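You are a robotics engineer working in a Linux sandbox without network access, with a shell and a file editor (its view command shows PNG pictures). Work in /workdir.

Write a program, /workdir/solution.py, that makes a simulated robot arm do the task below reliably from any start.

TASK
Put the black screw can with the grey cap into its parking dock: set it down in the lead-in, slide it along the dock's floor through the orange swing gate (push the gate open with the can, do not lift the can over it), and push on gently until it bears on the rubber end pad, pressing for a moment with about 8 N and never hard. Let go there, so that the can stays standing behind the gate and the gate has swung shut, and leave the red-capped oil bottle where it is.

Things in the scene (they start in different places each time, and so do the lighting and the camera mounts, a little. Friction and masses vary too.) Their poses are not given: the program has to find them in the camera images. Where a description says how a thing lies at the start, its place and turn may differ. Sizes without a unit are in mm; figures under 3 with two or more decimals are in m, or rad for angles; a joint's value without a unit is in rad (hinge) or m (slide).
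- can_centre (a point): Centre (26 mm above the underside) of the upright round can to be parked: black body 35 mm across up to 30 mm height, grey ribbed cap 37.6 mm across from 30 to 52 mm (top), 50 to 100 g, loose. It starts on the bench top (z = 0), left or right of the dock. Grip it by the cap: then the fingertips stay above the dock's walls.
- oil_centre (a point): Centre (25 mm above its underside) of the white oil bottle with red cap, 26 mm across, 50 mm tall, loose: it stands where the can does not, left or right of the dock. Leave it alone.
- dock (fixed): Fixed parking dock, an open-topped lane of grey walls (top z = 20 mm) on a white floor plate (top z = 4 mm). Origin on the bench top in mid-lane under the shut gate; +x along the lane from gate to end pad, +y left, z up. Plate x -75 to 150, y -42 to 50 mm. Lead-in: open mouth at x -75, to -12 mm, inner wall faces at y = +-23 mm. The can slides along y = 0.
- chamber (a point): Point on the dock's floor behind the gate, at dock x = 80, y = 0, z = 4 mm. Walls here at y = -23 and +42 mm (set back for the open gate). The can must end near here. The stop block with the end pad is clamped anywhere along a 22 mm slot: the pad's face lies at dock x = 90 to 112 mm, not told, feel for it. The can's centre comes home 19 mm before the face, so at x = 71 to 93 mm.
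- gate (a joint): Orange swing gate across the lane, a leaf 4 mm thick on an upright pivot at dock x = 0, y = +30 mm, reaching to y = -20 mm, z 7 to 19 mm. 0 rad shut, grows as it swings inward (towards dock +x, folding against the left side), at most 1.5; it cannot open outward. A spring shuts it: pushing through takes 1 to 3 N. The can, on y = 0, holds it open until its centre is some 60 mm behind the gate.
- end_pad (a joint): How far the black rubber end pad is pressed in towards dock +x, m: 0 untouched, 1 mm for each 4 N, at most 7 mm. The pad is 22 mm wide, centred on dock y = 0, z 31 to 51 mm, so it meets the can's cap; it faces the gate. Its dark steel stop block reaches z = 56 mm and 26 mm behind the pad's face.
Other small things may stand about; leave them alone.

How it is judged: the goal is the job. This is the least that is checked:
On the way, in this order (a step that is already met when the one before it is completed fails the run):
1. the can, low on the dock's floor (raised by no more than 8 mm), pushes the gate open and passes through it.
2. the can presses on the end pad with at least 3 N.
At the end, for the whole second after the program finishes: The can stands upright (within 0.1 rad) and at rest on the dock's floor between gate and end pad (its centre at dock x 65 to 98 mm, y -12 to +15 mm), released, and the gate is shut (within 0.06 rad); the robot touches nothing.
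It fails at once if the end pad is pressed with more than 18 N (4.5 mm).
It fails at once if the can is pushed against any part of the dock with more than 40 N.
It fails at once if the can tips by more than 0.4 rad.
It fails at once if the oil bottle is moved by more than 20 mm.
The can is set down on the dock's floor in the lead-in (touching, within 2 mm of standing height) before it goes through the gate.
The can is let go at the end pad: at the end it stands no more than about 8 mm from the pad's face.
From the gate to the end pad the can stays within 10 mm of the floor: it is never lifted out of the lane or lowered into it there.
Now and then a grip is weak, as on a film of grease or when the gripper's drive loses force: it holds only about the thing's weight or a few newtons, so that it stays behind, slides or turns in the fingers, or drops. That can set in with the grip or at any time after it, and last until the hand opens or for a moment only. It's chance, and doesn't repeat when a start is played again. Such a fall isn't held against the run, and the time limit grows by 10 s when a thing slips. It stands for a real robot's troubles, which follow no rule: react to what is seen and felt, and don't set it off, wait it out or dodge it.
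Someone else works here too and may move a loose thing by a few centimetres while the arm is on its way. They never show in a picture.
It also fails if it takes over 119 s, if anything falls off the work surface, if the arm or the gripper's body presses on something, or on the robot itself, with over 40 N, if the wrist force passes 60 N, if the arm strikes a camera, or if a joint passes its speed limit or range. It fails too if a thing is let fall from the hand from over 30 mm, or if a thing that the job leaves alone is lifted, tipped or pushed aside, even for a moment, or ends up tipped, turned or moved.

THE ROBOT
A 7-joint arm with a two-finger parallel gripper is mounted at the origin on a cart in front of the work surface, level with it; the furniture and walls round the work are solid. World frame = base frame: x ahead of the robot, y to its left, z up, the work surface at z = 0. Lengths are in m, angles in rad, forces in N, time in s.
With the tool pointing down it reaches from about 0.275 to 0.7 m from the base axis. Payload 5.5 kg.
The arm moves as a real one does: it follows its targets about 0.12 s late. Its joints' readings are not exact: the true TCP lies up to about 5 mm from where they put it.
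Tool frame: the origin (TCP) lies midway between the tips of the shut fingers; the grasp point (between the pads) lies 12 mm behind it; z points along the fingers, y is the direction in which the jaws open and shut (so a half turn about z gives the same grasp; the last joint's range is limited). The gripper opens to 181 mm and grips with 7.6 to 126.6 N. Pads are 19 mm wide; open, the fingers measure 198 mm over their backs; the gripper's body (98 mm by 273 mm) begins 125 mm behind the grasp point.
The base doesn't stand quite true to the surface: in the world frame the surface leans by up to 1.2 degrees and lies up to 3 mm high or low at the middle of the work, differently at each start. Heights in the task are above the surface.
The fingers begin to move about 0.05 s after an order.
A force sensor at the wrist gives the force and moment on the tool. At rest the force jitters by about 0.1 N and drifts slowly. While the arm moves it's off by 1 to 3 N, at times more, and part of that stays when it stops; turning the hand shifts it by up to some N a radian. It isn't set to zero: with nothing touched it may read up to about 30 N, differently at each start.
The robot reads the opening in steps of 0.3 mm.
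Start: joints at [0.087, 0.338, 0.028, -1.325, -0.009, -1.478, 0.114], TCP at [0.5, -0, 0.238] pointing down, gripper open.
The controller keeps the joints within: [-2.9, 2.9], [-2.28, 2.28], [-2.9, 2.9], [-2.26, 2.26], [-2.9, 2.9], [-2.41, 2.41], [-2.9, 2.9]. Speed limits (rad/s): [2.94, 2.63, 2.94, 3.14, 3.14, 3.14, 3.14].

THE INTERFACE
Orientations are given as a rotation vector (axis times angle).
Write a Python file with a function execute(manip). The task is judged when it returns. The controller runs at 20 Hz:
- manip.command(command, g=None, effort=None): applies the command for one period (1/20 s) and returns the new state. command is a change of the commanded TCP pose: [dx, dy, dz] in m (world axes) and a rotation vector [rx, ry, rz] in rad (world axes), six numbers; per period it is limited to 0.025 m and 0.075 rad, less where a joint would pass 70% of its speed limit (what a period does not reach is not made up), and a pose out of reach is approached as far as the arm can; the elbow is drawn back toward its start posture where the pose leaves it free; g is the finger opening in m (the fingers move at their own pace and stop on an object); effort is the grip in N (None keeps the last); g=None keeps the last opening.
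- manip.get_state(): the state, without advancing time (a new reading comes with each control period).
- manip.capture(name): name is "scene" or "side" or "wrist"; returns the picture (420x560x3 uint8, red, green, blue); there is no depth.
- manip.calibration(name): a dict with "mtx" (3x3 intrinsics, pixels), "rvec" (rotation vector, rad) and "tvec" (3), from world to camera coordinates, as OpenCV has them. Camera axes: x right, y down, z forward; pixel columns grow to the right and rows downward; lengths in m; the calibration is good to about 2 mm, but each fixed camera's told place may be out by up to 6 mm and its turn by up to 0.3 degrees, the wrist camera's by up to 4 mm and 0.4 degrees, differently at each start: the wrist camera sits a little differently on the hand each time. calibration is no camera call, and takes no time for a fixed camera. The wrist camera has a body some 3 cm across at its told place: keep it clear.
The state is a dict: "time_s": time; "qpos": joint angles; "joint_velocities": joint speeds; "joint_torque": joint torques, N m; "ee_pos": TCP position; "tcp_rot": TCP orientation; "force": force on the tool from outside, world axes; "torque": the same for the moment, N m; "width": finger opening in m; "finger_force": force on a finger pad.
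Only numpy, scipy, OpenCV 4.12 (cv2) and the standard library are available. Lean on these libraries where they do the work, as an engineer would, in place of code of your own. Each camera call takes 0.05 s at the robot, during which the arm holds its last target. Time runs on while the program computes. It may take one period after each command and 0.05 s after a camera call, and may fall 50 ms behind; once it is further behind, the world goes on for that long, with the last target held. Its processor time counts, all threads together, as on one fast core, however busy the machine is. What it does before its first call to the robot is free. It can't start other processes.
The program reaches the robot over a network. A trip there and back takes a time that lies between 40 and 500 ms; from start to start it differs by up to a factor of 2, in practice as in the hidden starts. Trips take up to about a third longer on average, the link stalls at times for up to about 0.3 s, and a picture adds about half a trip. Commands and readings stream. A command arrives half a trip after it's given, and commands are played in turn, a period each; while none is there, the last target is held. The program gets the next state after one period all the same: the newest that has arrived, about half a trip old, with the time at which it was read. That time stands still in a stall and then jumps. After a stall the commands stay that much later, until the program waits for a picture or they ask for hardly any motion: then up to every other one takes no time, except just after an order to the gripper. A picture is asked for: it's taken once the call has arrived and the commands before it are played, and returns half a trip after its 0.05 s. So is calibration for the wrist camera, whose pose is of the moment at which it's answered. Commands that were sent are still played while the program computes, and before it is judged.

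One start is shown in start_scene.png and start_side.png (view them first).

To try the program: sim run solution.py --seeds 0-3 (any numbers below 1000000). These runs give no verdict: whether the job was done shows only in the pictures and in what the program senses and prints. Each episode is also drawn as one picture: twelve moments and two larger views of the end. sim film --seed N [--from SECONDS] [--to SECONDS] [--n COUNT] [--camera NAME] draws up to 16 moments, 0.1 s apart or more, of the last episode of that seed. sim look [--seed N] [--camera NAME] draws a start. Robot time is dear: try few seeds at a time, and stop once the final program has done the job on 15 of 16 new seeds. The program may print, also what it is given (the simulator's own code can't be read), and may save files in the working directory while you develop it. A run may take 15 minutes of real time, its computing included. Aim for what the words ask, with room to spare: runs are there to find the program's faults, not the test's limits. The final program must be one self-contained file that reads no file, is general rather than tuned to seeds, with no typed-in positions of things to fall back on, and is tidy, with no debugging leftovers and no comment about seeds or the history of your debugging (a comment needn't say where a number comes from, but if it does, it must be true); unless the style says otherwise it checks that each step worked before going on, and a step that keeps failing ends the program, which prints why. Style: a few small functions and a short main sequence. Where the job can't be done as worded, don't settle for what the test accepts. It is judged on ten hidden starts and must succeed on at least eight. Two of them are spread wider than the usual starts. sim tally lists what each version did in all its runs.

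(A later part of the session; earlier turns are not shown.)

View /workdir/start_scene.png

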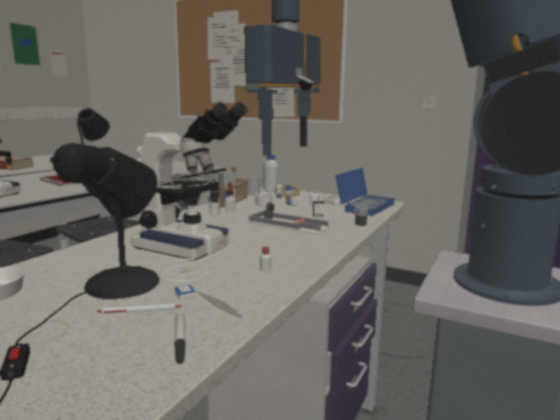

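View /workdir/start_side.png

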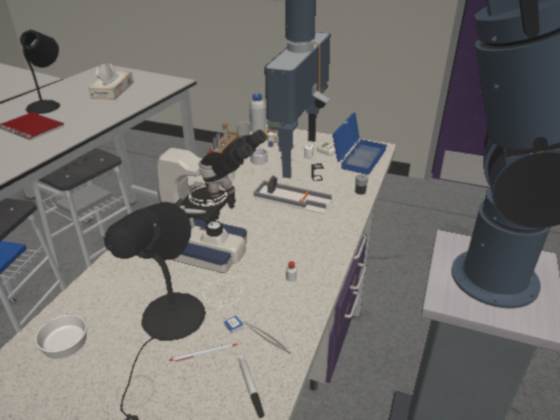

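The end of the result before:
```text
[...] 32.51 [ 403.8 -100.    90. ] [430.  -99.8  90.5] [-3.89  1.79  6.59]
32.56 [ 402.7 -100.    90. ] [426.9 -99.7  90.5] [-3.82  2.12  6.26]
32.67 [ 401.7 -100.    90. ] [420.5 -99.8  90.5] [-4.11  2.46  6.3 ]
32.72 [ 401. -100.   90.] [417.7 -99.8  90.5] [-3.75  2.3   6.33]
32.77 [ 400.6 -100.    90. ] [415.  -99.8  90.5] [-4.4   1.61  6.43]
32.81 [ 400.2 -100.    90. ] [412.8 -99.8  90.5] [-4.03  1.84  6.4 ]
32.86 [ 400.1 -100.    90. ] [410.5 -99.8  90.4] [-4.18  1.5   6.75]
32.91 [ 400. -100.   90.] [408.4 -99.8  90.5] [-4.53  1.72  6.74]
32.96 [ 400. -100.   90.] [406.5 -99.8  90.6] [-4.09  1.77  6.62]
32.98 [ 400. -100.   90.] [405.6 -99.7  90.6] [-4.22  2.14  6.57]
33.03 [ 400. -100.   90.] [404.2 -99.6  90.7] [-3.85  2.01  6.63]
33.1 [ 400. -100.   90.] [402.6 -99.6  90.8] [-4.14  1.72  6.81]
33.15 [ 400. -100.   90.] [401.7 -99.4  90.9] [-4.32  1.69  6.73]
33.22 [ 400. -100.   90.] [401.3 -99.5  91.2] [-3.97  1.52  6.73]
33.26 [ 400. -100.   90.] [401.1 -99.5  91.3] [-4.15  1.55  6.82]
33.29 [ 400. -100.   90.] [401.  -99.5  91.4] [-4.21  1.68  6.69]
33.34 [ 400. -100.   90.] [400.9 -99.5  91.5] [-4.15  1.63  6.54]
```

```bash
cd /workdir; cat > t3.py <<'E'
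import cv2,numpy as np,pickle,glob
from scipy.spatial.transform import Rotation as R
from scipy.optimize import least_squares
o,l=pickle.load(open('d/micro.pkl','rb'))
q=np.array([s['qpos'] for c,s in l])[::8]; p=np.array([s['ee_pos'] for c,s in l])[::8]; r=R.from_rotvec([s['tcp_rot'] for c,s in l][::8])
import itertools
best=[]
for sg in itertools.product([1,-1],repeat=3):
    ax=['z','y','z','y','z','y','z']; s=[1,1,1,sg[0],sg[1],sg[2],1]
    Rs=[R.identity(len(q))]
    for i in range(7): Rs.append(Rs[-1]*R.from_euler(ax[i],s[i]*q[:,i]))
    A=np.concatenate([x.as_matrix() for x in Rs],2).reshape(-1,24)
    x,res,_,_=np.linalg.lstsq(A,p.ravel(),rcond=1e-4)
    best.append((np.std(A@x-p.ravel()),sg,x.reshape(8,3).round(3)))
print(min(best,key=lambda b:b[0]))
# finger tips in look pictures
for i in list(range(1,13,2))+list(range(14,38)):
    im=cv2.imread(f'pics/look_{i}.png'); print(i,im[250,125],im[250,445],im[200,260],end=' | ')
im=[cv2.imread(f'pics/look_{i}.png') for i in (1,17,18,20,25,30)]
cv2.imwrite('m1.png',cv2.resize(np.vstack([np.hstack([i[215:285,105:165] for i in im]),np.hstack([i[215:285,405:465] for i in im])]),None,fx=5,fy=5,interpolation=cv2.INTER_CUBIC))
E
python3 t3.py; python3 -c "import matplotlib; print(matplotlib.__version__)"
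```

View /workdir/m1.png

```text
(np.float64(3.4234598954486563e-16), (-1, 1, -1), array([[ 0.   , -0.   ,  0.161],
       [-0.   ,  0.05 ,  0.161],
       [ 0.   ,  0.05 ,  0.215],
       [-0.   , -0.045,  0.215],
       [ 0.   , -0.044,  0.176],
       [-0.   , -0.032,  0.176],
       [ 0.   , -0.032,  0.228],
       [-0.   ,  0.   ,  0.228]]))
1 [22 19 15] [9 8 8] [153 166 171] | 3 [6 5 5] [39 45 45] [162 186 186] | 5 [18 16 13] [9 8 8] [162 174 174] | 7 [5 5 6] [12 12 12] [183 200 207] | 9 [15 15 15] [36 35 35] [210 212 211] | 11 [7 6 7] [16 15 15] [221 218 213] | 14 [7 6 6] [9 8 8] [150 173 179] | 15 [47 41 35] [11  9  9] [159 173 177] | 16 [5 5 6] [10  8  9] [178 183 184] | 17 [28 28 27] [30 30 31] [166 170 172] | 18 [17 18 18] [36 40 42] [150 167 173] | 19 [33 33 34] [31 32 32] [215 212 210] | 20 [22 22 22] [42 42 42] [175 179 178] | 21 [6 5 5] [10 10 10] [178 191 185] | 22 [11 10  8] [7 7 7] [146 166 176] | 23 [7 6 7] [13 12 13] [207 211 209] | 24 [23 25 26] [9 9 8] [160 175 184] | 25 [7 6 6] [14 12 12] [186 190 189] | 26 [8 7 7] [11 10 11] [178 177 176] | 27 [8 7 7] [13 12 13] [158 184 197] | 28 [5 4 3] [13 12 13] [205 209 209] | 29 [4 3 4] [7 7 8] [158 158 157] | 30 [9 8 6] [11 10  9] [174 179 181] | 31 [11 10  9] [11  9  9] [187 195 196] | 32 [5 4 5] [9 8 8] [163 169 171] | 33 [15 13 11] [8 7 8] [149 162 161] | 34 [9 8 7] [11 10  9] [189 200 200] | 35 [6 5 5] [9 8 8] [174 176 174] | 36 [4 4 4] [13 12 12] [190 195 197] | 37 [7 6 6] [11 10 10] [179 186 190] | 
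Traceback (most recent call last):
  File "<string>", line 1, in <module>
    import matplotlib; print(matplotlib.__version__)
    ^^^^^^^^^^^^^^^^^
ModuleNotFoundError: No module named 'matplotlib'
```

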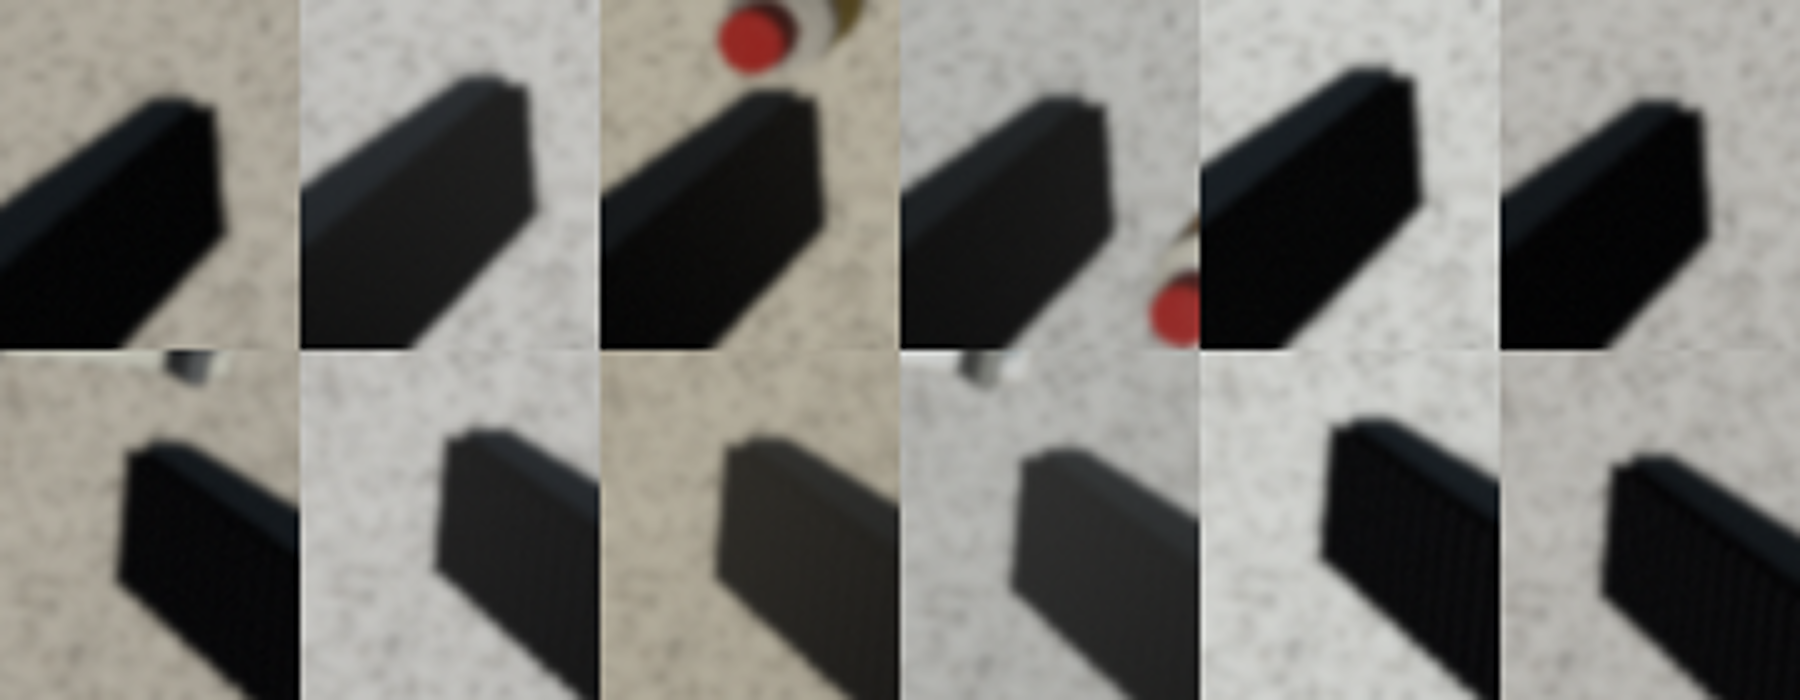

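```bash
cd /workdir; cat > vis.py <<'E'
"""Park the screw can in its dock: set it down, slide it through the gate, press it home."""
import itertools
from dataclasses import dataclass

import cv2
import numpy as np
from scipy.ndimage import gaussian_filter1d, map_coordinates
from scipy.optimize import least_squares
from scipy.spatial.transform import Rotation

UP = np.array([0.0, 0.0, 1.0])
CAP_RADIUS, CAP_BOTTOM, CAN_HEIGHT, BODY_RADIUS = 0.0188, 0.030, 0.052, 0.0175
FLOOR = 0.004
# Centre lines of the dock's walls and shut gate, in the dock frame: (from, to, height).
DOCK_LINES = [((-0.070, -0.026), (0.140, -0.026), 0.012), ((-0.070, 0.026), (-0.024, 0.026), 0.012),
              ((-0.005, 0.045), (0.138, 0.045), 0.012), ((-0.015, 0.033), (-0.015, 0.039), 0.012),
              ((0.0, -0.012), (0.0, 0.020), 0.013)]


class Failure(Exception):
    """A step that did not work and that trying again will not mend."""


@dataclass
class Pose:
    """A frame: its origin and orientation in the parent frame."""
    pos: np.ndarray
    rot: Rotation

    def to_parent(self, points):
        return self.rot.apply(points) + self.pos

    def to_local(self, points):
        return self.rot.inv().apply(points - self.pos)


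@dataclass
class View:
    """A wrist picture with the camera's and the tool's pose at that moment."""
    image: np.ndarray
    mtx: np.ndarray
    tool: Pose
    mount: Pose

    @property
    def camera(self):
        return Pose(self.tool.to_parent(self.mount.pos), self.tool.rot * self.mount.rot)

    def project(self, points):
        rays = self.camera.to_local(points.reshape(-1, 3)) @ self.mtx.T
        return (rays[:, :2] / rays[:, 2:]).reshape(*points.shape[:-1], 2)

    def lift(self, pixels, z):
        """The world points at height z that the pixels show."""
        camera = self.camera
        rays = camera.rot.apply(np.c_[pixels, np.ones(len(pixels))] @ np.linalg.inv(self.mtx).T)
        return camera.pos + rays * ((z - camera.pos[2]) / rays[:, 2:])

    def sample(self, points, channel=None):
        """Brightness (or one colour) at world points; NaN outside the picture."""
        plane = self.image.mean(axis=2) if channel is None else self.image[..., channel]
        pixels = np.moveaxis(self.project(points), -1, 0)
        return map_coordinates(plane, pixels[::-1], output=float, order=1, cval=np.nan)


def peak(profiles):
    """Index of each row's maximum, refined by a parabola, and the maximum itself."""
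    rows = np.arange(len(profiles))
    best = 1 + np.argmax(profiles[:, 1:-1], axis=1)
    left, mid, right = (profiles[rows, best + k] for k in (-1, 0, 1))
    return best + np.clip(0.5 * (right - left) / np.maximum(2 * mid - left - right, 1e-9), -1, 1), mid


def finger_tips(views):
    """Pixels of the middle of each pad's tip edge, from views with the same opening."""
    view = views[0]
    grey = np.max([v.image.mean(axis=2) for v in views], axis=0)  # only the hand is dark in all
    return grey


def dock_marks(view, dock, reach):
    """Points on the dock's centre lines, the normals there, and where the view shows them."""
    points, normals = [], []
    for start, end, z in DOCK_LINES:
        along = np.subtract(end, start)
        length = np.linalg.norm(along)
        for xy in np.linspace(start, end, int(length / 0.004) + 2):
            points.append([*xy, z])
            normals.append([-along[1] / length, along[0] / length, 0])
    points, normals = np.array(points), np.array(normals)
    step = 0.0004
    offsets = np.arange(-reach, reach, step)
    world, across = dock.to_parent(points), dock.rot.apply(normals)
    profiles = view.sample(world[:, None] + offsets[:, None] * across[:, None], channel=2)
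    slope = np.nan_to_num(gaussian_filter1d(profiles, 1.5, axis=1, order=1))
    (enter, fall), (leave, rise) = peak(-slope), peak(slope)
    width = (leave - enter) * step
    least = 0.02 * np.nan_to_num(profiles).max(axis=1)
    good = (width > 0.003) & (width < 0.014) & (np.minimum(fall, rise) > least)
    seen = world + (offsets[0] + step * (enter + leave) / 2)[:, None] * across
    return points[good], normals[good], view.project(seen[good])


def fit_dock(views, dock, free, reaches):
    """Fit the dock's lines to the views; free lists which of x, y, z, roll, pitch, yaw may change."""
    def varied(values):
        change = np.zeros(6)
        change[free] = values
        return Pose(dock.pos + change[:3], dock.rot * Rotation.from_rotvec(change[3:]))

    def misses(pose):
        out = []
        for view, (points, normals, seen) in zip(views, marks):
            at = view.project(pose.to_parent(points))
            along = view.project(pose.to_parent(points + 0.001 * np.cross(normals, UP))) - at
            along /= np.linalg.norm(along, axis=1, keepdims=True)
            out.append(along[:, 0] * (seen - at)[:, 1] - along[:, 1] * (seen - at)[:, 0])
        return np.concatenate(out)

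    def residuals(values):
        pose = varied(values)
        return np.r_[misses(pose), pose.rot.apply(UP)[:2] / 0.02, pose.pos[2] / 0.02]

    for reach in reaches:
        marks = [dock_marks(view, dock, reach) for view in views]
        if sum(len(m[0]) for m in marks) < 20:
            return dock, 0
        dock = varied(least_squares(residuals, np.zeros(len(free)), loss="soft_l1", f_scale=0.3,
                                    x_scale=0.01, max_nfev=15).x)
    return dock, int(np.sum(np.abs(misses(dock)) < 0.8))


def gate_guesses(view):
    """Dock poses that would put the gate on an orange bar in the view."""
    hsv = cv2.cvtColor(view.image, cv2.COLOR_RGB2HSV)
    orange = cv2.inRange(hsv, (4, 95, 80), (19, 255, 255))
    for outline in cv2.findContours(orange, cv2.RETR_EXTERNAL, cv2.CHAIN_APPROX_NONE)[0]:
        if len(outline) < 30:
            continue
        xy = view.lift(outline[:, 0], 0.015)[:, :2]
        axes = np.linalg.svd(xy - xy.mean(axis=0), full_matrices=False)[2]
        length, width = np.ptp(xy @ axes.T, axis=0)
        if 0.030 < length < 0.070 and width < 0.018:
            for left in (axes[0], -axes[0]):
                yaw = np.arctan2(-left[0], left[1])
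                yield Pose(np.r_[xy.mean(axis=0) - 0.007 * left, 0], Rotation.from_rotvec(yaw * UP))


def find_dock(views):
    fits = [fit_dock([view], guess, [0, 1, 5], (0.020, 0.014))
            for view in views for guess in gate_guesses(view)]
    dock, support = max(fits, key=lambda fit: fit[1], default=(None, 0))
    if support < 40:
        return None
    return fit_dock(views, dock, list(range(6)), (0.014, 0.011))[0]


def ring(radii, angles):
    """Offsets on level circles, one row for each angle."""
    return np.stack([np.cos(angles), np.sin(angles), 0 * angles], axis=1)[:, None] * np.c_[radii]


def fit_cap(view, top, free_height=False):
    """Fit the rim of the cap's top. Returns its centre and the share of the rim that was seen."""
    angles = np.linspace(0, 2 * np.pi, 72, endpoint=False)
    step = 0.0002
    for reach in (0.004, 0.002):
        radii = np.arange(CAP_RADIUS - reach, CAP_RADIUS + reach, step)
        profiles = view.sample(top + ring(radii, angles))
        slope = np.nan_to_num(np.abs(gaussian_filter1d(profiles, 2, axis=1, order=1)))
        index, strength = peak(slope)
        good = strength > 0.4
        if good.sum() < 10:
            return top, 0.0
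        rim = view.project((top + ring([1.0], angles)[:, 0] * (radii[0] + step * index)[:, None])[good])

        def misses(values):
            centre = np.r_[values, top[len(values):]]
            return np.linalg.norm(view.lift(rim, centre[2]) - centre, axis=1) - CAP_RADIUS

        fit = least_squares(misses, top[:3 if free_height else 2], loss="cauchy", f_scale=0.0003,
                            x_scale=0.001, gtol=None, max_nfev=20)
        top = np.r_[fit.x, top[len(fit.x):]]
    return top, np.sum(np.abs(fit.fun) < 0.0007) / len(angles)


def looks_like_cap(view, top):
    """An even grey disc, darker than what lies round it and well lighter than black."""
    angles = np.linspace(0, 2 * np.pi, 36, endpoint=False)
    disc = top + ring([0.010, 0.013, 0.016], angles)
    colours = np.array([view.sample(disc, channel) for channel in range(3)]).reshape(3, -1)
    grey, colour = colours.mean(axis=0), np.median(colours, axis=1)
    around = np.percentile(np.nan_to_num(view.sample(top + ring([0.023, 0.026], angles))), 75)
    return (0.3 * around < colour.mean() < 0.9 * around and np.ptp(colour) < 0.3 * colour.max()
            and np.ptp(np.percentile(grey, [10, 90])) < 0.2 * colour.mean())


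def find_cap(view, near, span):
    """The centre of the cap's top within span of near (and at its height), or None."""
    scale = 0.001
    grid = np.arange(-span - 0.03, span + 0.03, scale)
    corners = np.float32([[0, 0], [100, 0], [100, 100], [0, 100]])
    seen = view.project(near + np.c_[grid[0] + scale * corners, np.zeros(4)])
    warp = cv2.getPerspectiveTransform(np.float32(seen), corners)
    plan = cv2.warpPerspective(cv2.cvtColor(view.image, cv2.COLOR_RGB2GRAY), warp, (len(grid),) * 2)
    circles = cv2.HoughCircles(plan, cv2.HOUGH_GRADIENT, 1, 5, param1=50, param2=10, minRadius=17, maxRadius=21)
    best, best_share = None, 0.55
    for circle in [] if circles is None else circles[0][:40]:
        guess = near + np.r_[grid[0] + scale * circle[:2], 0]
        if looks_like_cap(view, guess):
            top, share = fit_cap(view, guess)
            if DEBUG: print('   cand',top.round(4),round(share,2))
            if share > best_share:
                best, best_share = top, share
    return best
DEBUG=0
E
cat > t4.py <<'E'
import vis,pickle,time,glob
from vis import *
vis.DEBUG=1
np.set_printoptions(precision=4,suppress=True)
o,l=pickle.load(open('d/micro.pkl','rb'))
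def mk(e,im=None):
    n,i,c,s=e; tool=Pose(s['ee_pos'],Rotation.from_rotvec(s['tcp_rot'])); Rc=Rotation.from_rotvec(c['rvec']).inv()
    return View(i if im is None else im,c['mtx'],tool,Pose(tool.to_local(-Rc.apply(c['tvec'])),tool.rot.inv()*Rc))
for i in list(range(1,13,2))+list(range(14,38)):
    v=mk(o[2],cv2.imread(f'pics/look_{i}.png')[:,:,::-1].copy())
    t=time.process_time()
    fits=[fit_dock([v],g,[0,1,5],(.02,.014)) for g in gate_guesses(v)]; t1=time.process_time()
    c=find_cap(v,np.array([.5,0,.052]),.35)
    print(i,[(f[0].pos[:2],np.degrees(f[0].rot.as_rotvec()[2]).round(1),f[1]) for f in fits],c,round(t1-t,2),round(time.process_time()-t1,2))
for sel in([2,8],[2,3,4],[2,8,12],[2,7],[12,15]):
    d=find_dock([mk(o[i]) for i in sel]); print(d.pos,d.rot.as_euler('xyz',degrees=True))
E
python3 t4.py
```

```text
   cand [0.4571 0.0641 0.052 ] 0.71
1 [(array([ 0.5363, -0.1601]), np.float64(173.0), 49), (array([ 0.5341, -0.1789]), np.float64(-6.7), 107)] [0.4571 0.0641 0.052 ] 0.03 0.07
   cand [0.6261 0.0965 0.052 ] 0.39
3 [(array([ 0.5892, -0.096 ]), np.float64(164.0), 47), (array([ 0.5839, -0.1142]), np.float64(-15.9), 98)] None 0.02 0.08
5 [(array([ 0.512 , -0.1267]), np.float64(169.4), 47), (array([ 0.5086, -0.1453]), np.float64(-10.2), 107)] None 0.02 0.05
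   cand [0.4702 0.0608 0.052 ] 0.67
7 [(array([ 0.4604, -0.1863]), np.float64(-169.3), 10), (array([ 0.4612, -0.1966]), np.float64(-0.1), 64)] [0.4702 0.0608 0.052 ] 0.03 0.08
   cand [0.4976 0.0745 0.052 ] 0.68
9 [(array([ 0.4974, -0.133 ]), np.float64(13.0), 43), (array([ 0.4934, -0.115 ]), np.float64(-168.0), 37)] [0.4976 0.0745 0.052 ] 0.02 0.08
   cand [0.4651 0.1073 0.052 ] 0.72
11 [(array([ 0.5433, -0.1558]), np.float64(168.7), 50), (array([ 0.5398, -0.1743]), np.float64(-10.8), 91)] [0.4651 0.1073 0.052 ] 0.02 0.09
   cand [0.5219 0.223  0.052 ] 0.82
14 [(array([ 0.6079, -0.0781]), np.float64(-14.8), 91), (array([ 0.6128, -0.0599]), np.float64(164.9), 45)] [0.5219 0.223  0.052 ] 0.03 0.07
15 [(array([ 0.5894, -0.0833]), np.float64(160.4), 46), (array([ 0.5831, -0.1011]), np.float64(-19.4), 101)] None 0.02 0.06
   cand [0.4358 0.1447 0.052 ] 0.56
16 [(array([ 0.4877, -0.2237]), np.float64(2.8), 59), (array([ 0.4869, -0.205 ]), np.float64(-177.4), 41)] [0.4358 0.1447 0.052 ] 0.03 0.07
   cand [0.5137 0.1538 0.052 ] 0.75
17 [(array([ 0.5886, -0.1377]), np.float64(167.4), 36), (array([ 0.5847, -0.1558]), np.float64(-12.2), 84)] [0.5137 0.1538 0.052 ] 0.02 0.07
18 [(array([ 0.5977, -0.0859]), np.float64(-170.7), 48), (array([ 0.6008, -0.1046]), np.float64(9.2), 96)] None 0.03 0.05
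   cand [0.4039 0.1525 0.052 ] 0.85
19 [(array([0.5036, 0.0221]), np.float64(161.3), 45), (array([0.4975, 0.0042]), np.float64(-18.7), 101)] [0.4039 0.1525 0.052 ] 0.02 0.06
20 [(array([ 0.5378, -0.1351]), np.float64(172.2), 48), (array([ 0.5351, -0.154 ]), np.float64(-8.2), 105)] None 0.02 0.04
   cand [0.5327 0.0981 0.052 ] 0.86
21 [(array([ 0.6038, -0.0974]), np.float64(162.4), 47), (array([ 0.598 , -0.1155]), np.float64(-17.6), 96)] [0.5327 0.0981 0.052 ] 0.02 0.09
22 [(array([ 0.5299, -0.0415]), np.float64(-17.6), 108), (array([ 0.5357, -0.0233]), np.float64(162.6), 48)] None 0.02 0.06
23 [(array([ 0.51  , -0.0693]), np.float64(161.1), 47), (array([ 0.5039, -0.0873]), np.float64(-18.6), 106)] None 0.02 0.06
24 [(array([ 0.5045, -0.1981]), np.float64(177.8), 46), (array([ 0.5038, -0.2171]), np.float64(-2.5), 103)] None 0.02 0.04
   cand [0.5166 0.0975 0.052 ] 0.83
25 [(array([ 0.4439, -0.1022]), np.float64(-16.7), 70), (array([ 0.4493, -0.0846]), np.float64(162.2), 46)] [0.5166 0.0975 0.052 ] 0.02 0.08
26 [(array([ 0.5458, -0.1267]), np.float64(1.5), 75), (array([ 0.5454, -0.1082]), np.float64(-179.1), 37)] None 0.02 0.04
27 [(array([ 0.5699, -0.0668]), np.float64(-16.4), 104), (array([ 0.5753, -0.0485]), np.float64(164.1), 47)] None 0.02 0.07
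   cand [0.4995 0.128  0.052 ] 0.86
28 [(array([ 0.4638, -0.083 ]), np.float64(166.3), 8), (array([ 0.4623, -0.0938]), np.float64(-2.8), 80)] [0.4995 0.128  0.052 ] 0.02 0.07
29 [(array([ 0.5783, -0.101 ]), np.float64(4.8), 90), (array([ 0.5767, -0.0821]), np.float64(-175.3), 46)] None 0.03 0.06
   cand [ 0.4857 -0.2476  0.052 ] 0.56
30 [(array([ 0.5685, -0.12  ]), np.float64(4.1), 90), (array([ 0.5688, -0.1096]), np.float64(174.1), 9)] [ 0.4857 -0.2476  0.052 ] 0.03 0.09
31 [(array([ 0.477 , -0.0793]), np.float64(170.4), 43), (array([ 0.4739, -0.098 ]), np.float64(-9.2), 103)] None 0.02 0.09
   cand [0.4541 0.2763 0.052 ] 0.69
32 [(array([ 0.5701, -0.0297]), np.float64(-19.1), 104), (array([ 0.5764, -0.0117]), np.float64(161.1), 48)] [0.4541 0.2763 0.052 ] 0.02 0.08
   cand [0.4391 0.0549 0.052 ] 0.62
33 [(array([ 0.5328, -0.0435]), np.float64(180.0), 47), (array([ 0.5327, -0.0626]), np.float64(-0.3), 108)] [0.4391 0.0549 0.052 ] 0.02 0.07
   cand [0.446  0.0753 0.052 ] 0.67
34 [(array([ 0.5265, -0.0895]), np.float64(179.4), 39), (array([ 0.5264, -0.1081]), np.float64(0.5), 62)] [0.446  0.0753 0.052 ] 0.02 0.08
   cand [ 0.5049 -0.2466  0.052 ] 0.62
35 [(array([ 0.5478, -0.1075]), np.float64(2.8), 95), (array([ 0.5468, -0.0885]), np.float64(-177.3), 48)] [ 0.5049 -0.2466  0.052 ] 0.03 0.09
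   cand [0.4574 0.1385 0.052 ] 0.78
36 [(array([ 0.4693, -0.1127]), np.float64(175.5), 48), (array([ 0.4677, -0.1316]), np.float64(-4.5), 109)] [0.4574 0.1385 0.052 ] 0.03 0.09
   cand [0.4744 0.2104 0.052 ] 0.69
37 [(array([ 0.5913, -0.0752]), np.float64(-11.7), 94), (array([ 0.5952, -0.0566]), np.float64(168.1), 46)] [0.4744 0.2104 0.052 ] 0.03 0.06
[ 0.5719 -0.0296  0.0037] [  0.5939  -2.0904 -18.8543]
[ 0.5711 -0.03   -0.0097] [  0.3127  -1.3328 -18.8529]
[ 0.5733 -0.0298  0.0059] [  1.0692  -1.513  -18.9398]
[ 0.5705 -0.0302 -0.0042] [ -2.6098  -0.9377 -18.8799]
Traceback (most recent call last):
  File "/workdir/t4.py", line 16, in <module>
    d=find_dock([mk(o[i]) for i in sel]); print(d.pos,d.rot.as_euler('xyz',degrees=True))
                                                ^^^^^
AttributeError: 'NoneType' object has no attribute 'pos'
```

```bash
cd /workdir; cat > t5.py <<'E'
exec(open('t4.py').read().split('for i in list')[0])
ims=[]
for i in (9,34,16,26,25,29,33):
    v=mk(o[2],cv2.imread(f'pics/look_{i}.png')[:,:,::-1].copy())
    d=max([fit_dock([v],g,[0,1,5],(.02,.014)) for g in gate_guesses(v)],key=lambda f:f[1])[0]
    u,w=np.meshgrid(np.arange(.065,-.055,-.0005),np.arange(.17,-.09,-.0005))
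    W=d.to_parent(np.stack([w,u,0*u+.012],-1).reshape(-1,3)).reshape(*u.shape,3); q=v.project(W).astype('f')
    ims.append(cv2.remap(v.image,q[...,0],q[...,1],cv2.INTER_CUBIC)[:,:,::-1])
    print(i,v.sample(d.to_parent(np.array([[.04,y,.012] for y in np.arange(.056,-.04,-.002)])),2).round().astype(int))
cv2.imwrite('m1.png',np.hstack(ims))
E
python3 t5.py
```

View /workdir/m1.png

```text
9 [209 207 204 194 164 108 141 155 173 212 222 223 223 223 222 223 223 224
 224 222 223 223 224 223 224 224 224 223 223 222 222 222 222 223 224 223
 222 222 217 169  80  94 145 157 178 215 222 219]
34 [194 193 179 164 151  82 101 132 170 204 210 210 210 210 210 211 211 212
 211 211 210 209 209 208 208 208 208 208 208 208 207 206 206 207 208 208
 208 207 199 137  50  63 105 134 172 198 201 201]
16 [171 156 166 135  45  43  86 114 140 184 195 197 196 197 197 196 196 196
 195 196 194 194 192 190 190 191 192 192 192 191 190 189 188 188 188 188
 189 187 152  63  27  33  68 105 120 163 185 179]
26 [196 192 187 181 132  81 122 134 166 210 217 217 217 217 217 219 219 221
 221 220 220 219 220 221 222 220 219 219 219 219 219 218 218 219 219 220
 220 219 205 123  48  75 120 139 185 215 216 207]
25 [199 199 196 193 155  85 116 142 167 215 228 228 228 227 228 227 227 227
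 228 228 227 227 227 227 227 226 226 226 226 226 226 225 224 225 225 226
 225 225 223 196 105  49  91 135 158 200 220 221]
29 [165 162 144 126  82  84 101 112 149 165 167 167 167 167 167 167 166 166
 165 166 164 166 167 168 168 169 169 169 170 172 172 171 171 169 169 169
 169 169 144  72  46  85 103 126 161 169 169 162]
33 [145 143 141 138 104  84  90 133 176 181 180 182 182 183 182 182 181 182
 181 182 182 184 185 187 186 185 184 183 183 183 183 183 183 183 183 182
 182 182 174 120  55  76  90 123 172 181 181 178]
```

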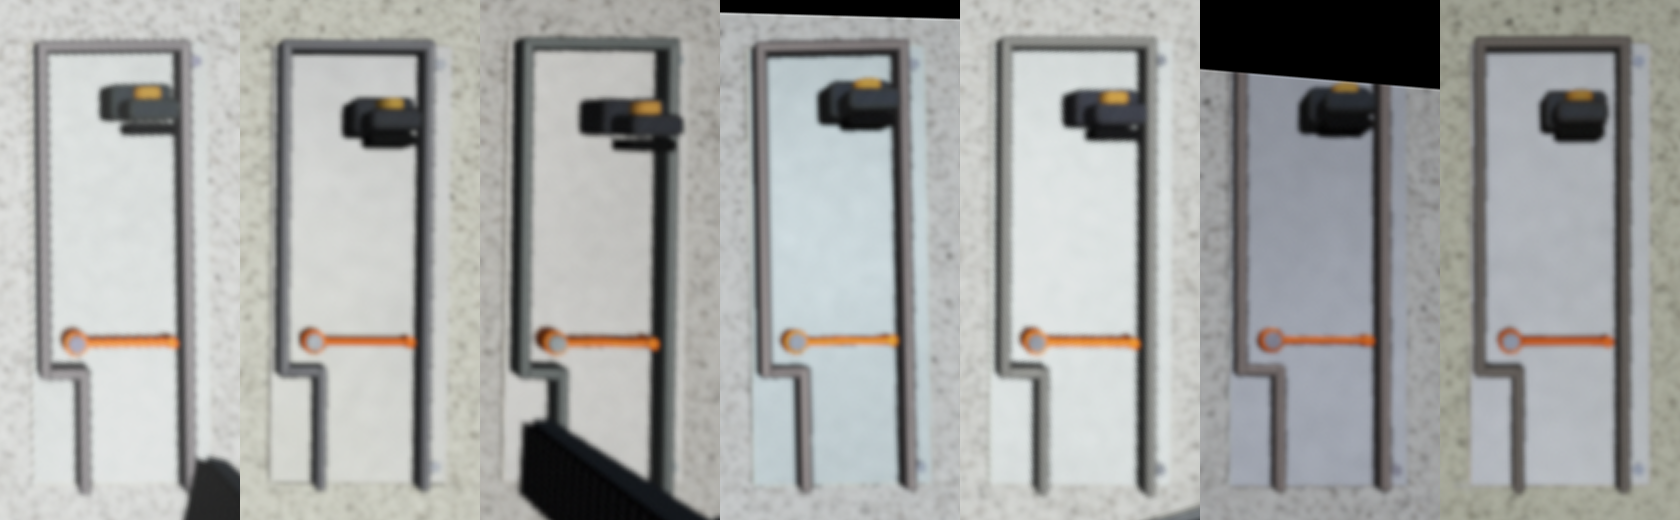

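```bash
cd /workdir; python3 - <<'E'
s=open('vis.py').read()
a=s.index('def finger_tips'); b=s.index('def dock_marks')
s=s[:a]+'''def mount_shift(views, opening):
    """How far the wrist camera sits from its told place (tool frame), from the open fingers' tips."""
    view, zoom = views[0], 4
    grey = np.max([v.image.mean(axis=2) for v in views], axis=0)  # only the hand is dark in all
    fronts = np.array([[0.0095, side * (opening / 2 + 0.004), 0] for side in (-1, 1)])
    insides = np.array([[-0.0085, side * opening / 2, 0] for side in (-1, 1)])
    rows, columns = [], []
    for inside, inward in zip(insides, (max, min)):
        u, v = view.project(view.tool.to_parent(inside)).astype(int) - (25, 48)
        patch = cv2.resize(grey[v:v + 64, u:u + 50], None, fx=zoom, fy=zoom)
        dark = patch < np.mean(np.percentile(patch, [5, 70]))
        labels = cv2.connectedComponents(dark.astype(np.uint8))[1]
        vs, us = np.nonzero(labels == np.argmax(np.bincount(labels[dark])))
        rows.append(v + vs.min() / zoom - 0.5)
        columns.append(u + (inward(us) + 0.5) / zoom - 0.5)

    def misses(shift):
        return np.r_[view.project(view.tool.to_parent(fronts - shift))[:, 1] - rows,
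                     view.project(view.tool.to_parent(insides - shift))[:, 0] - columns]

    return least_squares(misses, np.zeros(3), x_scale=0.001).x


'''+s[b:]
s=s.replace('''    slope = np.nan_to_num(gaussian_filter1d(profiles, 1.5, axis=1, order=1))
''','''    ground = np.minimum(profiles[:, :5].mean(axis=1), profiles[:, -5:].mean(axis=1))
    profiles = np.maximum(profiles, 0.75 * ground[:, None])  # a wall's top and side count alike
    slope = np.nan_to_num(gaussian_filter1d(profiles, 2, axis=1, order=1))
''').replace("least = 0.02 *","least = 0.01 *")
open('vis.py','w').write(s)
E
cat > t5.py <<'E'
exec(open('t4.py').read().split('for i in list')[0])
S=[]
for i in list(range(1,13,2))+list(range(14,38)):
    v=mk(o[2],cv2.imread(f'pics/look_{i}.png')[:,:,::-1].copy())
    fits=[fit_dock([v],g,[0,1,5],(.02,.014)) for g in gate_guesses(v)]
    d=find_dock([v]); sh=mount_shift([v],.1809); S.append(sh)
    res=[]
    p,n,seen=dock_marks(v,d,.011); L=d.to_local(v.lift(seen,d.pos[2]+.012))
    print(i,[f[1] for f in fits],d.pos,d.rot.as_euler('xyz',degrees=True).round(1),(sh*1e3).round(1))
print(np.median(S,0)*1e3)
E
python3 t5.py
```

```text
1 [45, 106] [ 0.5338 -0.1803 -0.0046] [ 0.  -0.  -6.7] [ 2.7 -0.3  2.5]
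3 [47, 96] [ 0.584  -0.1146 -0.0026] [ -0.    0.2 -15.9] [2.1 3.3 2.4]
5 [45, 106] [ 0.5078 -0.1472 -0.0068] [  0.1  -0.1 -10. ] [ 3.3 -0.5  1.2]
7 [13, 83] [ 0.459  -0.201  -0.0083] [ 0.1 -0.1 -0.6] [0.4 0.6 3.8]
9 [102, 42] [ 0.4973 -0.1351 -0.0027] [-0.   0.1 13.6] [ -4.8   3.4 -11.9]
11 [48, 90] [ 0.5386 -0.1803 -0.0108] [  0.    0.1 -10.6] [-2.4 -0.6  0.4]
14 [90, 47] [ 0.6082 -0.0786 -0.0041] [  0.    0.2 -14.8] [ 2.5  3.3 -0.4]
15 [48, 99] [ 0.5832 -0.1019 -0.0037] [  0.   -0.1 -19.4] [ 4.7 -2.9 -2.8]
16 [82, 43] [ 0.4881 -0.2223  0.0027] [0.  0.  2.1] [-5.7  0.9  2.5]
17 [46, 98] [ 0.5846 -0.1572 -0.0012] [  0.    0.  -11.2] [ 0.2 -2.2  3.3]
18 [46, 93] [ 0.6008 -0.104   0.001 ] [-0.  -0.2  9.3] [ 1.9 -0.1  2.3]
19 [47, 106] [ 0.4971  0.0044 -0.0026] [ -0.    0.1 -18.7] [0.6 4.4 4.1]
20 [48, 103] [ 0.5356 -0.152   0.0049] [-0.1 -0.  -8.3] [2.9 0.9 3.5]
21 [50, 95] [ 0.5981 -0.1154 -0.0005] [  0.   -0.  -17.6] [-1.6  0.8  4.6]
22 [106, 46] [ 0.5303 -0.0411  0.0023] [  0.   -0.4 -17.6] [ 2.  -0.1  4.4]
23 [46, 108] [ 0.5036 -0.0877 -0.0035] [  0.1  -0.4 -18.5] [0.9 2.7 1.9]
24 [17, 49] [ 0.5044 -0.2151  0.0038] [-0.  -0.  -2.5] [-7.1  0.5  2. ]
25 [101, 46] [ 0.4447 -0.1025  0.0045] [ -0.2   0.3 -17. ] [-0.8 -0.3  2.9]
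26 [107, 47] [ 0.5458 -0.1289 -0.0033] [0.  0.1 2.5] [ 1.5 -0.3  0.3]
27 [103, 47] [ 0.57   -0.066   0.0052] [ -0.   -0.1 -16.5] [ 1.8 -0.4  5.1]
28 [25, 54] [ 0.4606 -0.0974 -0.0066] [-0.1 -0.1 -2.5] [-2.9  3.8  0.8]
29 [97, 47] [ 0.5783 -0.1006 -0.    ] [-0.  -0.4  5. ] [2.1 3.4 1.9]
30 [102, 46] [ 0.5685 -0.123  -0.0029] [-0.   0.1  4.1] [3.7 1.8 2.9]
31 [46, 108] [ 0.4734 -0.0984 -0.0032] [ 0.1 -0.6 -9.1] [-0.1 -2.8  0.5]
32 [101, 48] [ 0.5704 -0.0295  0.0019] [  0.2  -0.9 -19. ] [-2.   1.9  0.3]
33 [46, 107] [ 0.5331 -0.0619  0.0031] [-0.  -0.1 -0.3] [2.5 0.2 3.6]
34 [44, 104] [ 0.527  -0.1082 -0.0005] [-0.  -2.5  0.7] [1.9 0.9 0.2]
35 [104, 48] [ 0.5479 -0.1071  0.0004] [-0.  -0.4  2.8] [-1.6 -3.2  2.5]
36 [43, 102] [ 0.4672 -0.1342 -0.0018] [-0.  -0.  -4.5] [0.2 1.4 3.4]
37 [94, 48] [ 0.5914 -0.0753 -0.0024] [  0.    0.  -11.7] [-3.3  0.8  1.4]
[0.7508 0.6781 2.3399]
```

```bash
cd /workdir; python3 - <<'E'
s=open('vis.py').read()
s=s.replace("0.004), 0] for side","0.004), -0.002] for side").replace("opening / 2, 0] for side","opening / 2, -0.002] for side")
s=s.replace("(0.020, 0.014))","(0.020, 0.014, 0.014))")
s=s.replace("            if DEBUG: print('   cand',top.round(4),round(share,2))\n","").replace("DEBUG=0\n","")
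open('vis.py','w').write(s)
E
cat > mot.py <<'E'


class Arm:
    """Streams pose targets to the robot and keeps its newest state."""

    def __init__(self, manip):
        self.manip = manip
        told = manip.calibration("wrist")
        self.state = manip.get_state()
        self.target = tool = self.tool
        turn = Rotation.from_rotvec(np.ravel(told["rvec"])).inv()
        self.mtx = np.array(told["mtx"])
        self.mount = Pose(tool.to_local(-turn.apply(np.ravel(told["tvec"]))), tool.rot.inv() * turn)

    @property
    def tool(self):
        return Pose(np.array(self.state["ee_pos"]), Rotation.from_rotvec(self.state["tcp_rot"]))

    @property
    def force(self):
        return np.array(self.state["force"])

    def send(self, goal, opening=None, effort=None):
        change = np.r_[goal.pos - self.target.pos, (goal.rot * self.target.rot.inv()).as_rotvec()]
        self.state = self.manip.command(change, opening, effort)
        self.target = goal

    def hold(self, seconds):
        """Keep the target for a while and return the mean force."""
        forces = []
        for _ in range(round(seconds / PERIOD)):
            self.send(self.target)
            forces.append(self.force)
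        return np.mean(forces, axis=0)

    def move(self, goal, speed=0.15, opening=None):
        start = self.target
        way, turn = goal.pos - start.pos, (goal.rot * start.rot.inv()).as_rotvec()
        seconds = max(np.linalg.norm(way) / speed, np.linalg.norm(turn) / 0.4, 0.3)
        for phase in np.linspace(0, np.pi, int(seconds / PERIOD) + 2)[1:]:
            share = (1 - np.cos(phase)) / 2
            self.send(Pose(start.pos + share * way, Rotation.from_rotvec(share * turn) * start.rot), opening)

    def settle(self, within=0.0015):
        for _ in range(40):
            self.send(self.target)
            if (np.linalg.norm(self.tool.pos - self.target.pos) < within
                    and np.abs(self.state["joint_velocities"]).max() < 0.02):
                return

    def look(self):
        image = self.manip.capture("wrist")
        self.state = self.manip.get_state()
        return View(image, self.mtx, self.tool, self.mount)

PERIOD=0.05
def hand(top, yaw, lean, back=0.0):
    rot = Rotation.from_euler("xyz", [np.pi, -lean, yaw])
    return Pose(top - 0.009 * UP + rot.apply([0, 0, 0.012 - back]), rot)

def shifted(p,d): return Pose(p.pos+d,p.rot)

def execute(manip):
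    np.set_printoptions(precision=4,suppress=True)
    arm=Arm(manip); views=[arm.look()]
    top=None
    for k,xy in enumerate([(.53,-.2),(.45,-.25),(.45,.1)]):
        arm.move(Pose(np.r_[xy,.238],arm.target.rot)); arm.settle(); views.append(arm.look())
        if k==0:
            sh=mount_shift(views,arm.state['width']); arm.mount.pos=arm.mount.pos+sh; print('shift',sh)
            dock=find_dock(views); print(dock.pos,dock.rot.as_euler('xyz',degrees=True))
        for v in views:
            if top is None: top=find_cap(v,np.array([.5,v.tool.pos[1],.052+dock.pos[2]]),.33)
        if top is not None: break
    print('top',top,arm.state['time_s'])
    lean=np.radians(LEAN); yaw=dock.rot.as_rotvec()[2]
    arm.move(hand(top,0,lean,.2),opening=.062)
    arm.move(hand(top,0,lean,.05)); arm.settle(); v=arm.look()
    top=find_cap(v,top,.06); print(top,fit_cap(v,top,True)); top=fit_cap(v,top,True)[0]
    arm.move(hand(top,0,lean,.05)); arm.move(hand(top,0,lean),.05); arm.settle(); v=arm.look()
    print('at grasp',fit_cap(v,top),fit_cap(v,top,True))
    arm.send(arm.target,0.0,40); arm.hold(1.2); v=arm.look(); print('gripped',arm.state['width'],arm.state['finger_force'],fit_cap(v,top),fit_cap(v,top,True))
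    held=v.tool.to_local(fit_cap(v,top)[0])
    def chk(n):
        v=arm.look(); p=v.tool.to_parent(held); a=fit_cap(v,p); b=fit_cap(v,p,True)
        print(n,round(arm.state['time_s'],1),(a[0]-p)*1e3,round(a[1],2),(b[0]-p)*1e3,arm.state['width'],round(arm.state['finger_force'],1),'can',dock.to_local(p)*1e3,(arm.force-f0).round(1)); return v
    f0=arm.force
    arm.move(shifted(arm.target,.033*UP),.05); chk('lifted')
    rot=hand(top,yaw,lean).rot
    def at(x,z=0): return Pose(dock.to_parent([x,0,.056+z])-rot.apply(held),rot)
    arm.move(at(-.04,.03),.1); arm.settle(); v=chk('hover')
    dock,n=fit_dock(views+[v],dock,list(range(6)),(.012,.011)); print(dock.pos,dock.rot.as_euler('xyz',degrees=True),n)
    dock,n=fit_dock([v],dock,[0,1,5],(.011,)); print(dock.pos,dock.rot.as_euler('xyz',degrees=True),n)
    arm.move(at(-.04,.03)); arm.move(at(-.04,.008),.02); arm.settle(); f0=arm.hold(.3)
    for i in range(120):
        arm.send(shifted(arm.target,-.0002*UP))
        if arm.force[2]-f0[2]>3: break
    dz=arm.tool.pos[2]-at(-.04).pos[2]; print('touch',dz)
    arm.move(at(-.04,dz)); arm.hold(.5); chk('down')
    for x in (-.02,-.014,-.008,-.002,.004,.010,.02,.035,.05,.066):
        arm.move(at(x,dz),.012); chk(x)
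    arm.settle(); f0=arm.hold(.3); ax=dock.rot.apply([1,0,0])
    for i in range(400):
        arm.send(shifted(arm.target,.00012*ax))
        if (f0-arm.force)@ax>4: break
    arm.hold(1.5); chk('press')
    arm.move(shifted(arm.target,-.002*ax)); arm.hold(1); chk('back')
    arm.send(arm.target,.055); arm.hold(.8); chk('open')
    arm.move(shifted(arm.target,.06*UP),.05);arm.look()
E
cat > logger.py <<'E'

_execute = execute
def execute(manip):
    import pickle, zlib
    class Spy:
        def __init__(s): s.log=[]; s.pics=[]; s.cum=np.array(manip.get_state()['ee_pos'])
        def command(s,c,g=None,effort=None):
            st=manip.command(c,g,effort); s.cum=s.cum+np.array(c[:3]); s.log.append((s.cum,st)); return st
        def get_state(s): return manip.get_state()
        def capture(s,n):
            im=manip.capture(n); s.pics.append((im,manip.get_state())); return im
        def calibration(s,n): s.cal=manip.calibration(n); return s.cal
    spy=Spy()
    try: _execute(spy)
    finally:
        tag='%05d'%(zlib.crc32(spy.pics[0][0].tobytes())%100000); print('tag',tag)
        pickle.dump((spy.log,spy.pics,spy.cal),open(f'/workdir/d/r{tag}.pkl','wb'))
E
(cat vis.py mot.py; echo LEAN=0; cat logger.py) > dev.py; sim run dev.py --seeds 1; (cat vis.py mot.py; echo LEAN=18; cat logger.py) > dev.py; sim run dev.py --seeds 4
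```

```text
seed 1: stopped at 48.13 s: the force at the wrist passed 60 N (48.13 s, 0.57 s of it while the program computed)
  peaks (forces smoothed over 0.04 s; joint_speed as a share of its limit): {'wrist_N': 60.04, 'joint_speed': 0.18}
  printed:
    shift [0.0022 0.0032 0.0004]
    [ 0.5864 -0.1181 -0.004 ] [  0.4359   0.5476 -16.0311]
    top [ 0.3927 -0.314   0.048 ] 6.9333
    [ 0.3911 -0.315   0.048 ] (array([ 0.3904, -0.315 ,  0.046 ]), np.float64(0.875))
    at grasp (array([ 0.389 , -0.3157,  0.046 ]), np.float64(0.8611111111111112)) (array([ 0.3897, -0.3157,  0.048 ]), np.float64(0.8888888888888888))
    gripped 0.03685 40.00065743923187 (array([ 0.3891, -0.315 ,  0.046 ]), np.float64(0.9583333333333334)) (array([ 0.3895, -0.315 ,  0.0471]), np.float64(0.9444444444444444))
    lifted 16.8 [ 0.2835 -0.0428  0.    ] 0.92 [-0.3535 -0.1113 -2.2223] 0.03685 40.0 can [-136.0362 -243.188    83.9083] [-0.1 -0.3  0. ]
    hover 20.9 [ 0.0194 -0.0174  0.    ] 0.96 [ 0.3539 -0.1133  0.9616] 0.03685 40.0 can [-39.1588   0.4883  86.1587] [-0.2 -0.6 -0.1]
    [ 0.5863 -0.1182 -0.001 ] [ -0.3671   1.5895 -16.3209] 241
    [ 0.5856 -0.1201 -0.001 ] [ -0.3645   1.5901 -16.2237] 83
    touch -0.009203478004488619
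    down 29.9 [ 0.0958 -0.0341  0.    ] 0.94 [ 0.2333 -0.0661  0.4116] 0.03685 40.0 can [-37.8753   0.1143  46.661 ] [-8.7  4.9 50.6]
    -0.02 32.4 [ 0.0198 -0.0382  0.    ] 0.93 [ 0.1969 -0.0801  0.5003] 0.03685 40.0 can [-22.197   -1.4126  46.7626] [-10.6   3.2  51.3]
    -0.014 33.7 [ 0.0056 -0.0413  0.    ] 0.93 [ 0.19   -0.0856  0.5214] 0.03685 40.0 can [-16.1287  -1.3949  46.8224] [-11.5   3.7  53.4]
    -0.008 35.0 [ 0.0093 -0.0425  0.    ] 0.94 [ 0.2033 -0.0892  0.5477] 0.03685 40.0 can [-10.1806  -1.4242  46.8828] [-11.4   3.4  53.9]
    -0.002 36.2 [ 0.0086 -0.0491  0.    ] 0.94 [ 0.1683 -0.0881  0.4539] 0.03685 40.0 can [-4.1373 -1.5624 46.9563] [-12.    3.3  54.9]
    0.004 37.5 [ 0.0137 -0.0528  0.    ] 0.94 [ 0.1758 -0.0913  0.4567] 0.03685 40.0 can [ 1.9535 -1.6635 47.0201] [-12.    2.8  54.6]
    0.01 38.8 [ 0.0239 -0.0491  0.    ] 0.94 [ 0.1177 -0.0718  0.2649] 0.03685 40.0 can [ 8.0118 -1.7569 47.0463] [-11.7   2.5  54.8]
    0.02 40.4 [ 0.0245 -0.0551  0.    ] 0.94 [ 0.1224 -0.0791  0.2784] 0.03685 40.0 can [18.2701 -1.7828 47.2003] [-11.6   2.   54.2]
    0.035 42.5 [ 0.0447 -0.0637  0.    ] 0.94 [ 0.1371 -0.0867  0.2625] 0.03685 40.0 can [33.4531 -1.6833 47.3024] [-11.1   2.   54.1]
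    0.05 44.5 [ 0.0576 -0.0712  0.    ] 0.94 [ 0.1313 -0.0897  0.2101] 0.03685 40.0 can [48.918  -1.6978 47.5005] [-9.8  1.4 53. ]
    0.066 46.7 [ 0.0457 -0.0663  0.    ] 0.94 [ 0.1431 -0.0912  0.2802] 0.03685 40.0 can [65.0307 -1.29   47.6881] [-10.3   2.5  53.9]
    tag 63769
seed 1 drawn, picture: /workdir/pics/film_4_1.png
1 run
seed 4: stopped at 41.90 s: the force at the wrist passed 60 N (41.9 s, 0.34 s of it while the program computed)
  peaks (forces smoothed over 0.04 s; joint_speed as a share of its limit): {'wrist_N': 60.2, 'joint_speed': 0.28}
  printed:
    shift [-0.0003  0.0003 -0.0033]
    [ 0.4968 -0.1359 -0.0012] [ 0.3371  0.3642 13.5523]
    top [0.4962 0.075  0.0508] 3.85
    [0.4955 0.0743 0.0508] (array([0.4956, 0.0742, 0.0497]), np.float64(1.0))
    at grasp (array([0.4954, 0.0738, 0.0497]), np.float64(1.0)) (array([0.4954, 0.0738, 0.049 ]), np.float64(1.0))
    gripped 0.03685 39.99960243701935 (array([0.4957, 0.0741, 0.0497]), np.float64(0.9305555555555556)) (array([0.4957, 0.0741, 0.0485]), np.float64(0.9444444444444444))
    lifted 16.4 [ 0.0034 -0.0331  0.    ] 0.93 [ 0.011  -0.0661 -1.0157] 0.03685 40.0 can [ 47.8206 205.2738  83.3838] [-0.4 -0.2 -0.2]
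    hover 19.5 [0.0242 0.0489 0.    ] 0.94 [ 0.0574 -0.0354 -1.7869] 0.03685 40.0 can [-39.5834  -0.1433  86.45  ] [-0.  0. -0.]
    [ 0.4969 -0.1363 -0.0013] [-0.2297  0.882  13.4191] 218
    [ 0.4976 -0.1385 -0.0013] [-0.2246  0.8833 13.75  ] 57
    touch -0.0001848390292466806
    down 25.5 [0.0762 0.0858 0.    ] 0.94 [ 0.1078  0.0075 -1.5588] 0.03685 40.0 can [-38.4682  -0.8945  55.6763] [-6.3 10.7 47.9]
    -0.02 27.7 [0.1499 0.0775 0.    ] 0.76 [ 0.0684 -0.0273 -1.6344] 0.03685 40.0 can [-23.0372  -2.744   55.6855] [-10.8  -0.6  48.3]
    -0.014 28.7 [0.1468 0.0679 0.    ] 0.83 [ 0.1185 -0.0239 -1.3784] 0.03685 40.0 can [-17.8019  -3.5537  55.683 ] [-12.2  -1.   49.3]
    -0.008 29.6 [0.1229 0.1534 0.    ] 0.82 [ 0.0954  0.0169 -1.5106] 0.03685 40.0 can [-12.6329  -4.4616  55.7127] [-12.   -0.6  47.7]
    -0.002 30.7 [0.1441 0.1331 0.    ] 0.81 [ 0.1157  0.0247 -1.2482] 0.03685 40.0 can [-6.6651 -4.8707 55.6889] [-11.1  -2.3  45.3]
    0.004 31.7 [0.1153 0.1343 0.    ] 0.82 [ 0.1044  0.0333 -1.3517] 0.03685 40.0 can [-0.6628 -5.0502 55.7591] [-11.1  -3.2  44.8]
    0.01 32.7 [0.1186 0.1643 0.    ] 0.86 [ 0.1039  0.0479 -1.1952] 0.03685 40.0 can [ 5.3875 -5.0907 55.7295] [-10.7  -3.2  44.3]
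    0.02 34.1 [0.0737 0.1224 0.    ] 0.88 [ 0.0849  0.0184 -1.2571] 0.03685 40.0 can [15.3804 -5.2588 55.7505] [-10.2  -3.4  42.8]
    0.035 35.9 [0.0383 0.0371 0.    ] 0.85 [ 0.0695 -0.0242 -1.4493] 0.03685 40.0 can [30.3847 -5.2407 55.7739] [-10.6  -2.8  42.5]
    0.05 37.8 [0.0334 0.0143 0.    ] 0.88 [ 0.0637 -0.0411 -1.5345] 0.03685 40.0 can [45.5292 -5.2686 55.8068] [-10.2  -1.9  42.9]
    0.066 39.7 [0.0275 0.028  0.    ] 0.88 [ 0.0599 -0.0328 -1.5937] 0.03685 40.0 can [61.7141 -5.2629 55.8562] [-9.  -1.3 40. ]
    tag 06203
seed 4 drawn, picture: /workdir/pics/film_5_4.png
1 run
```

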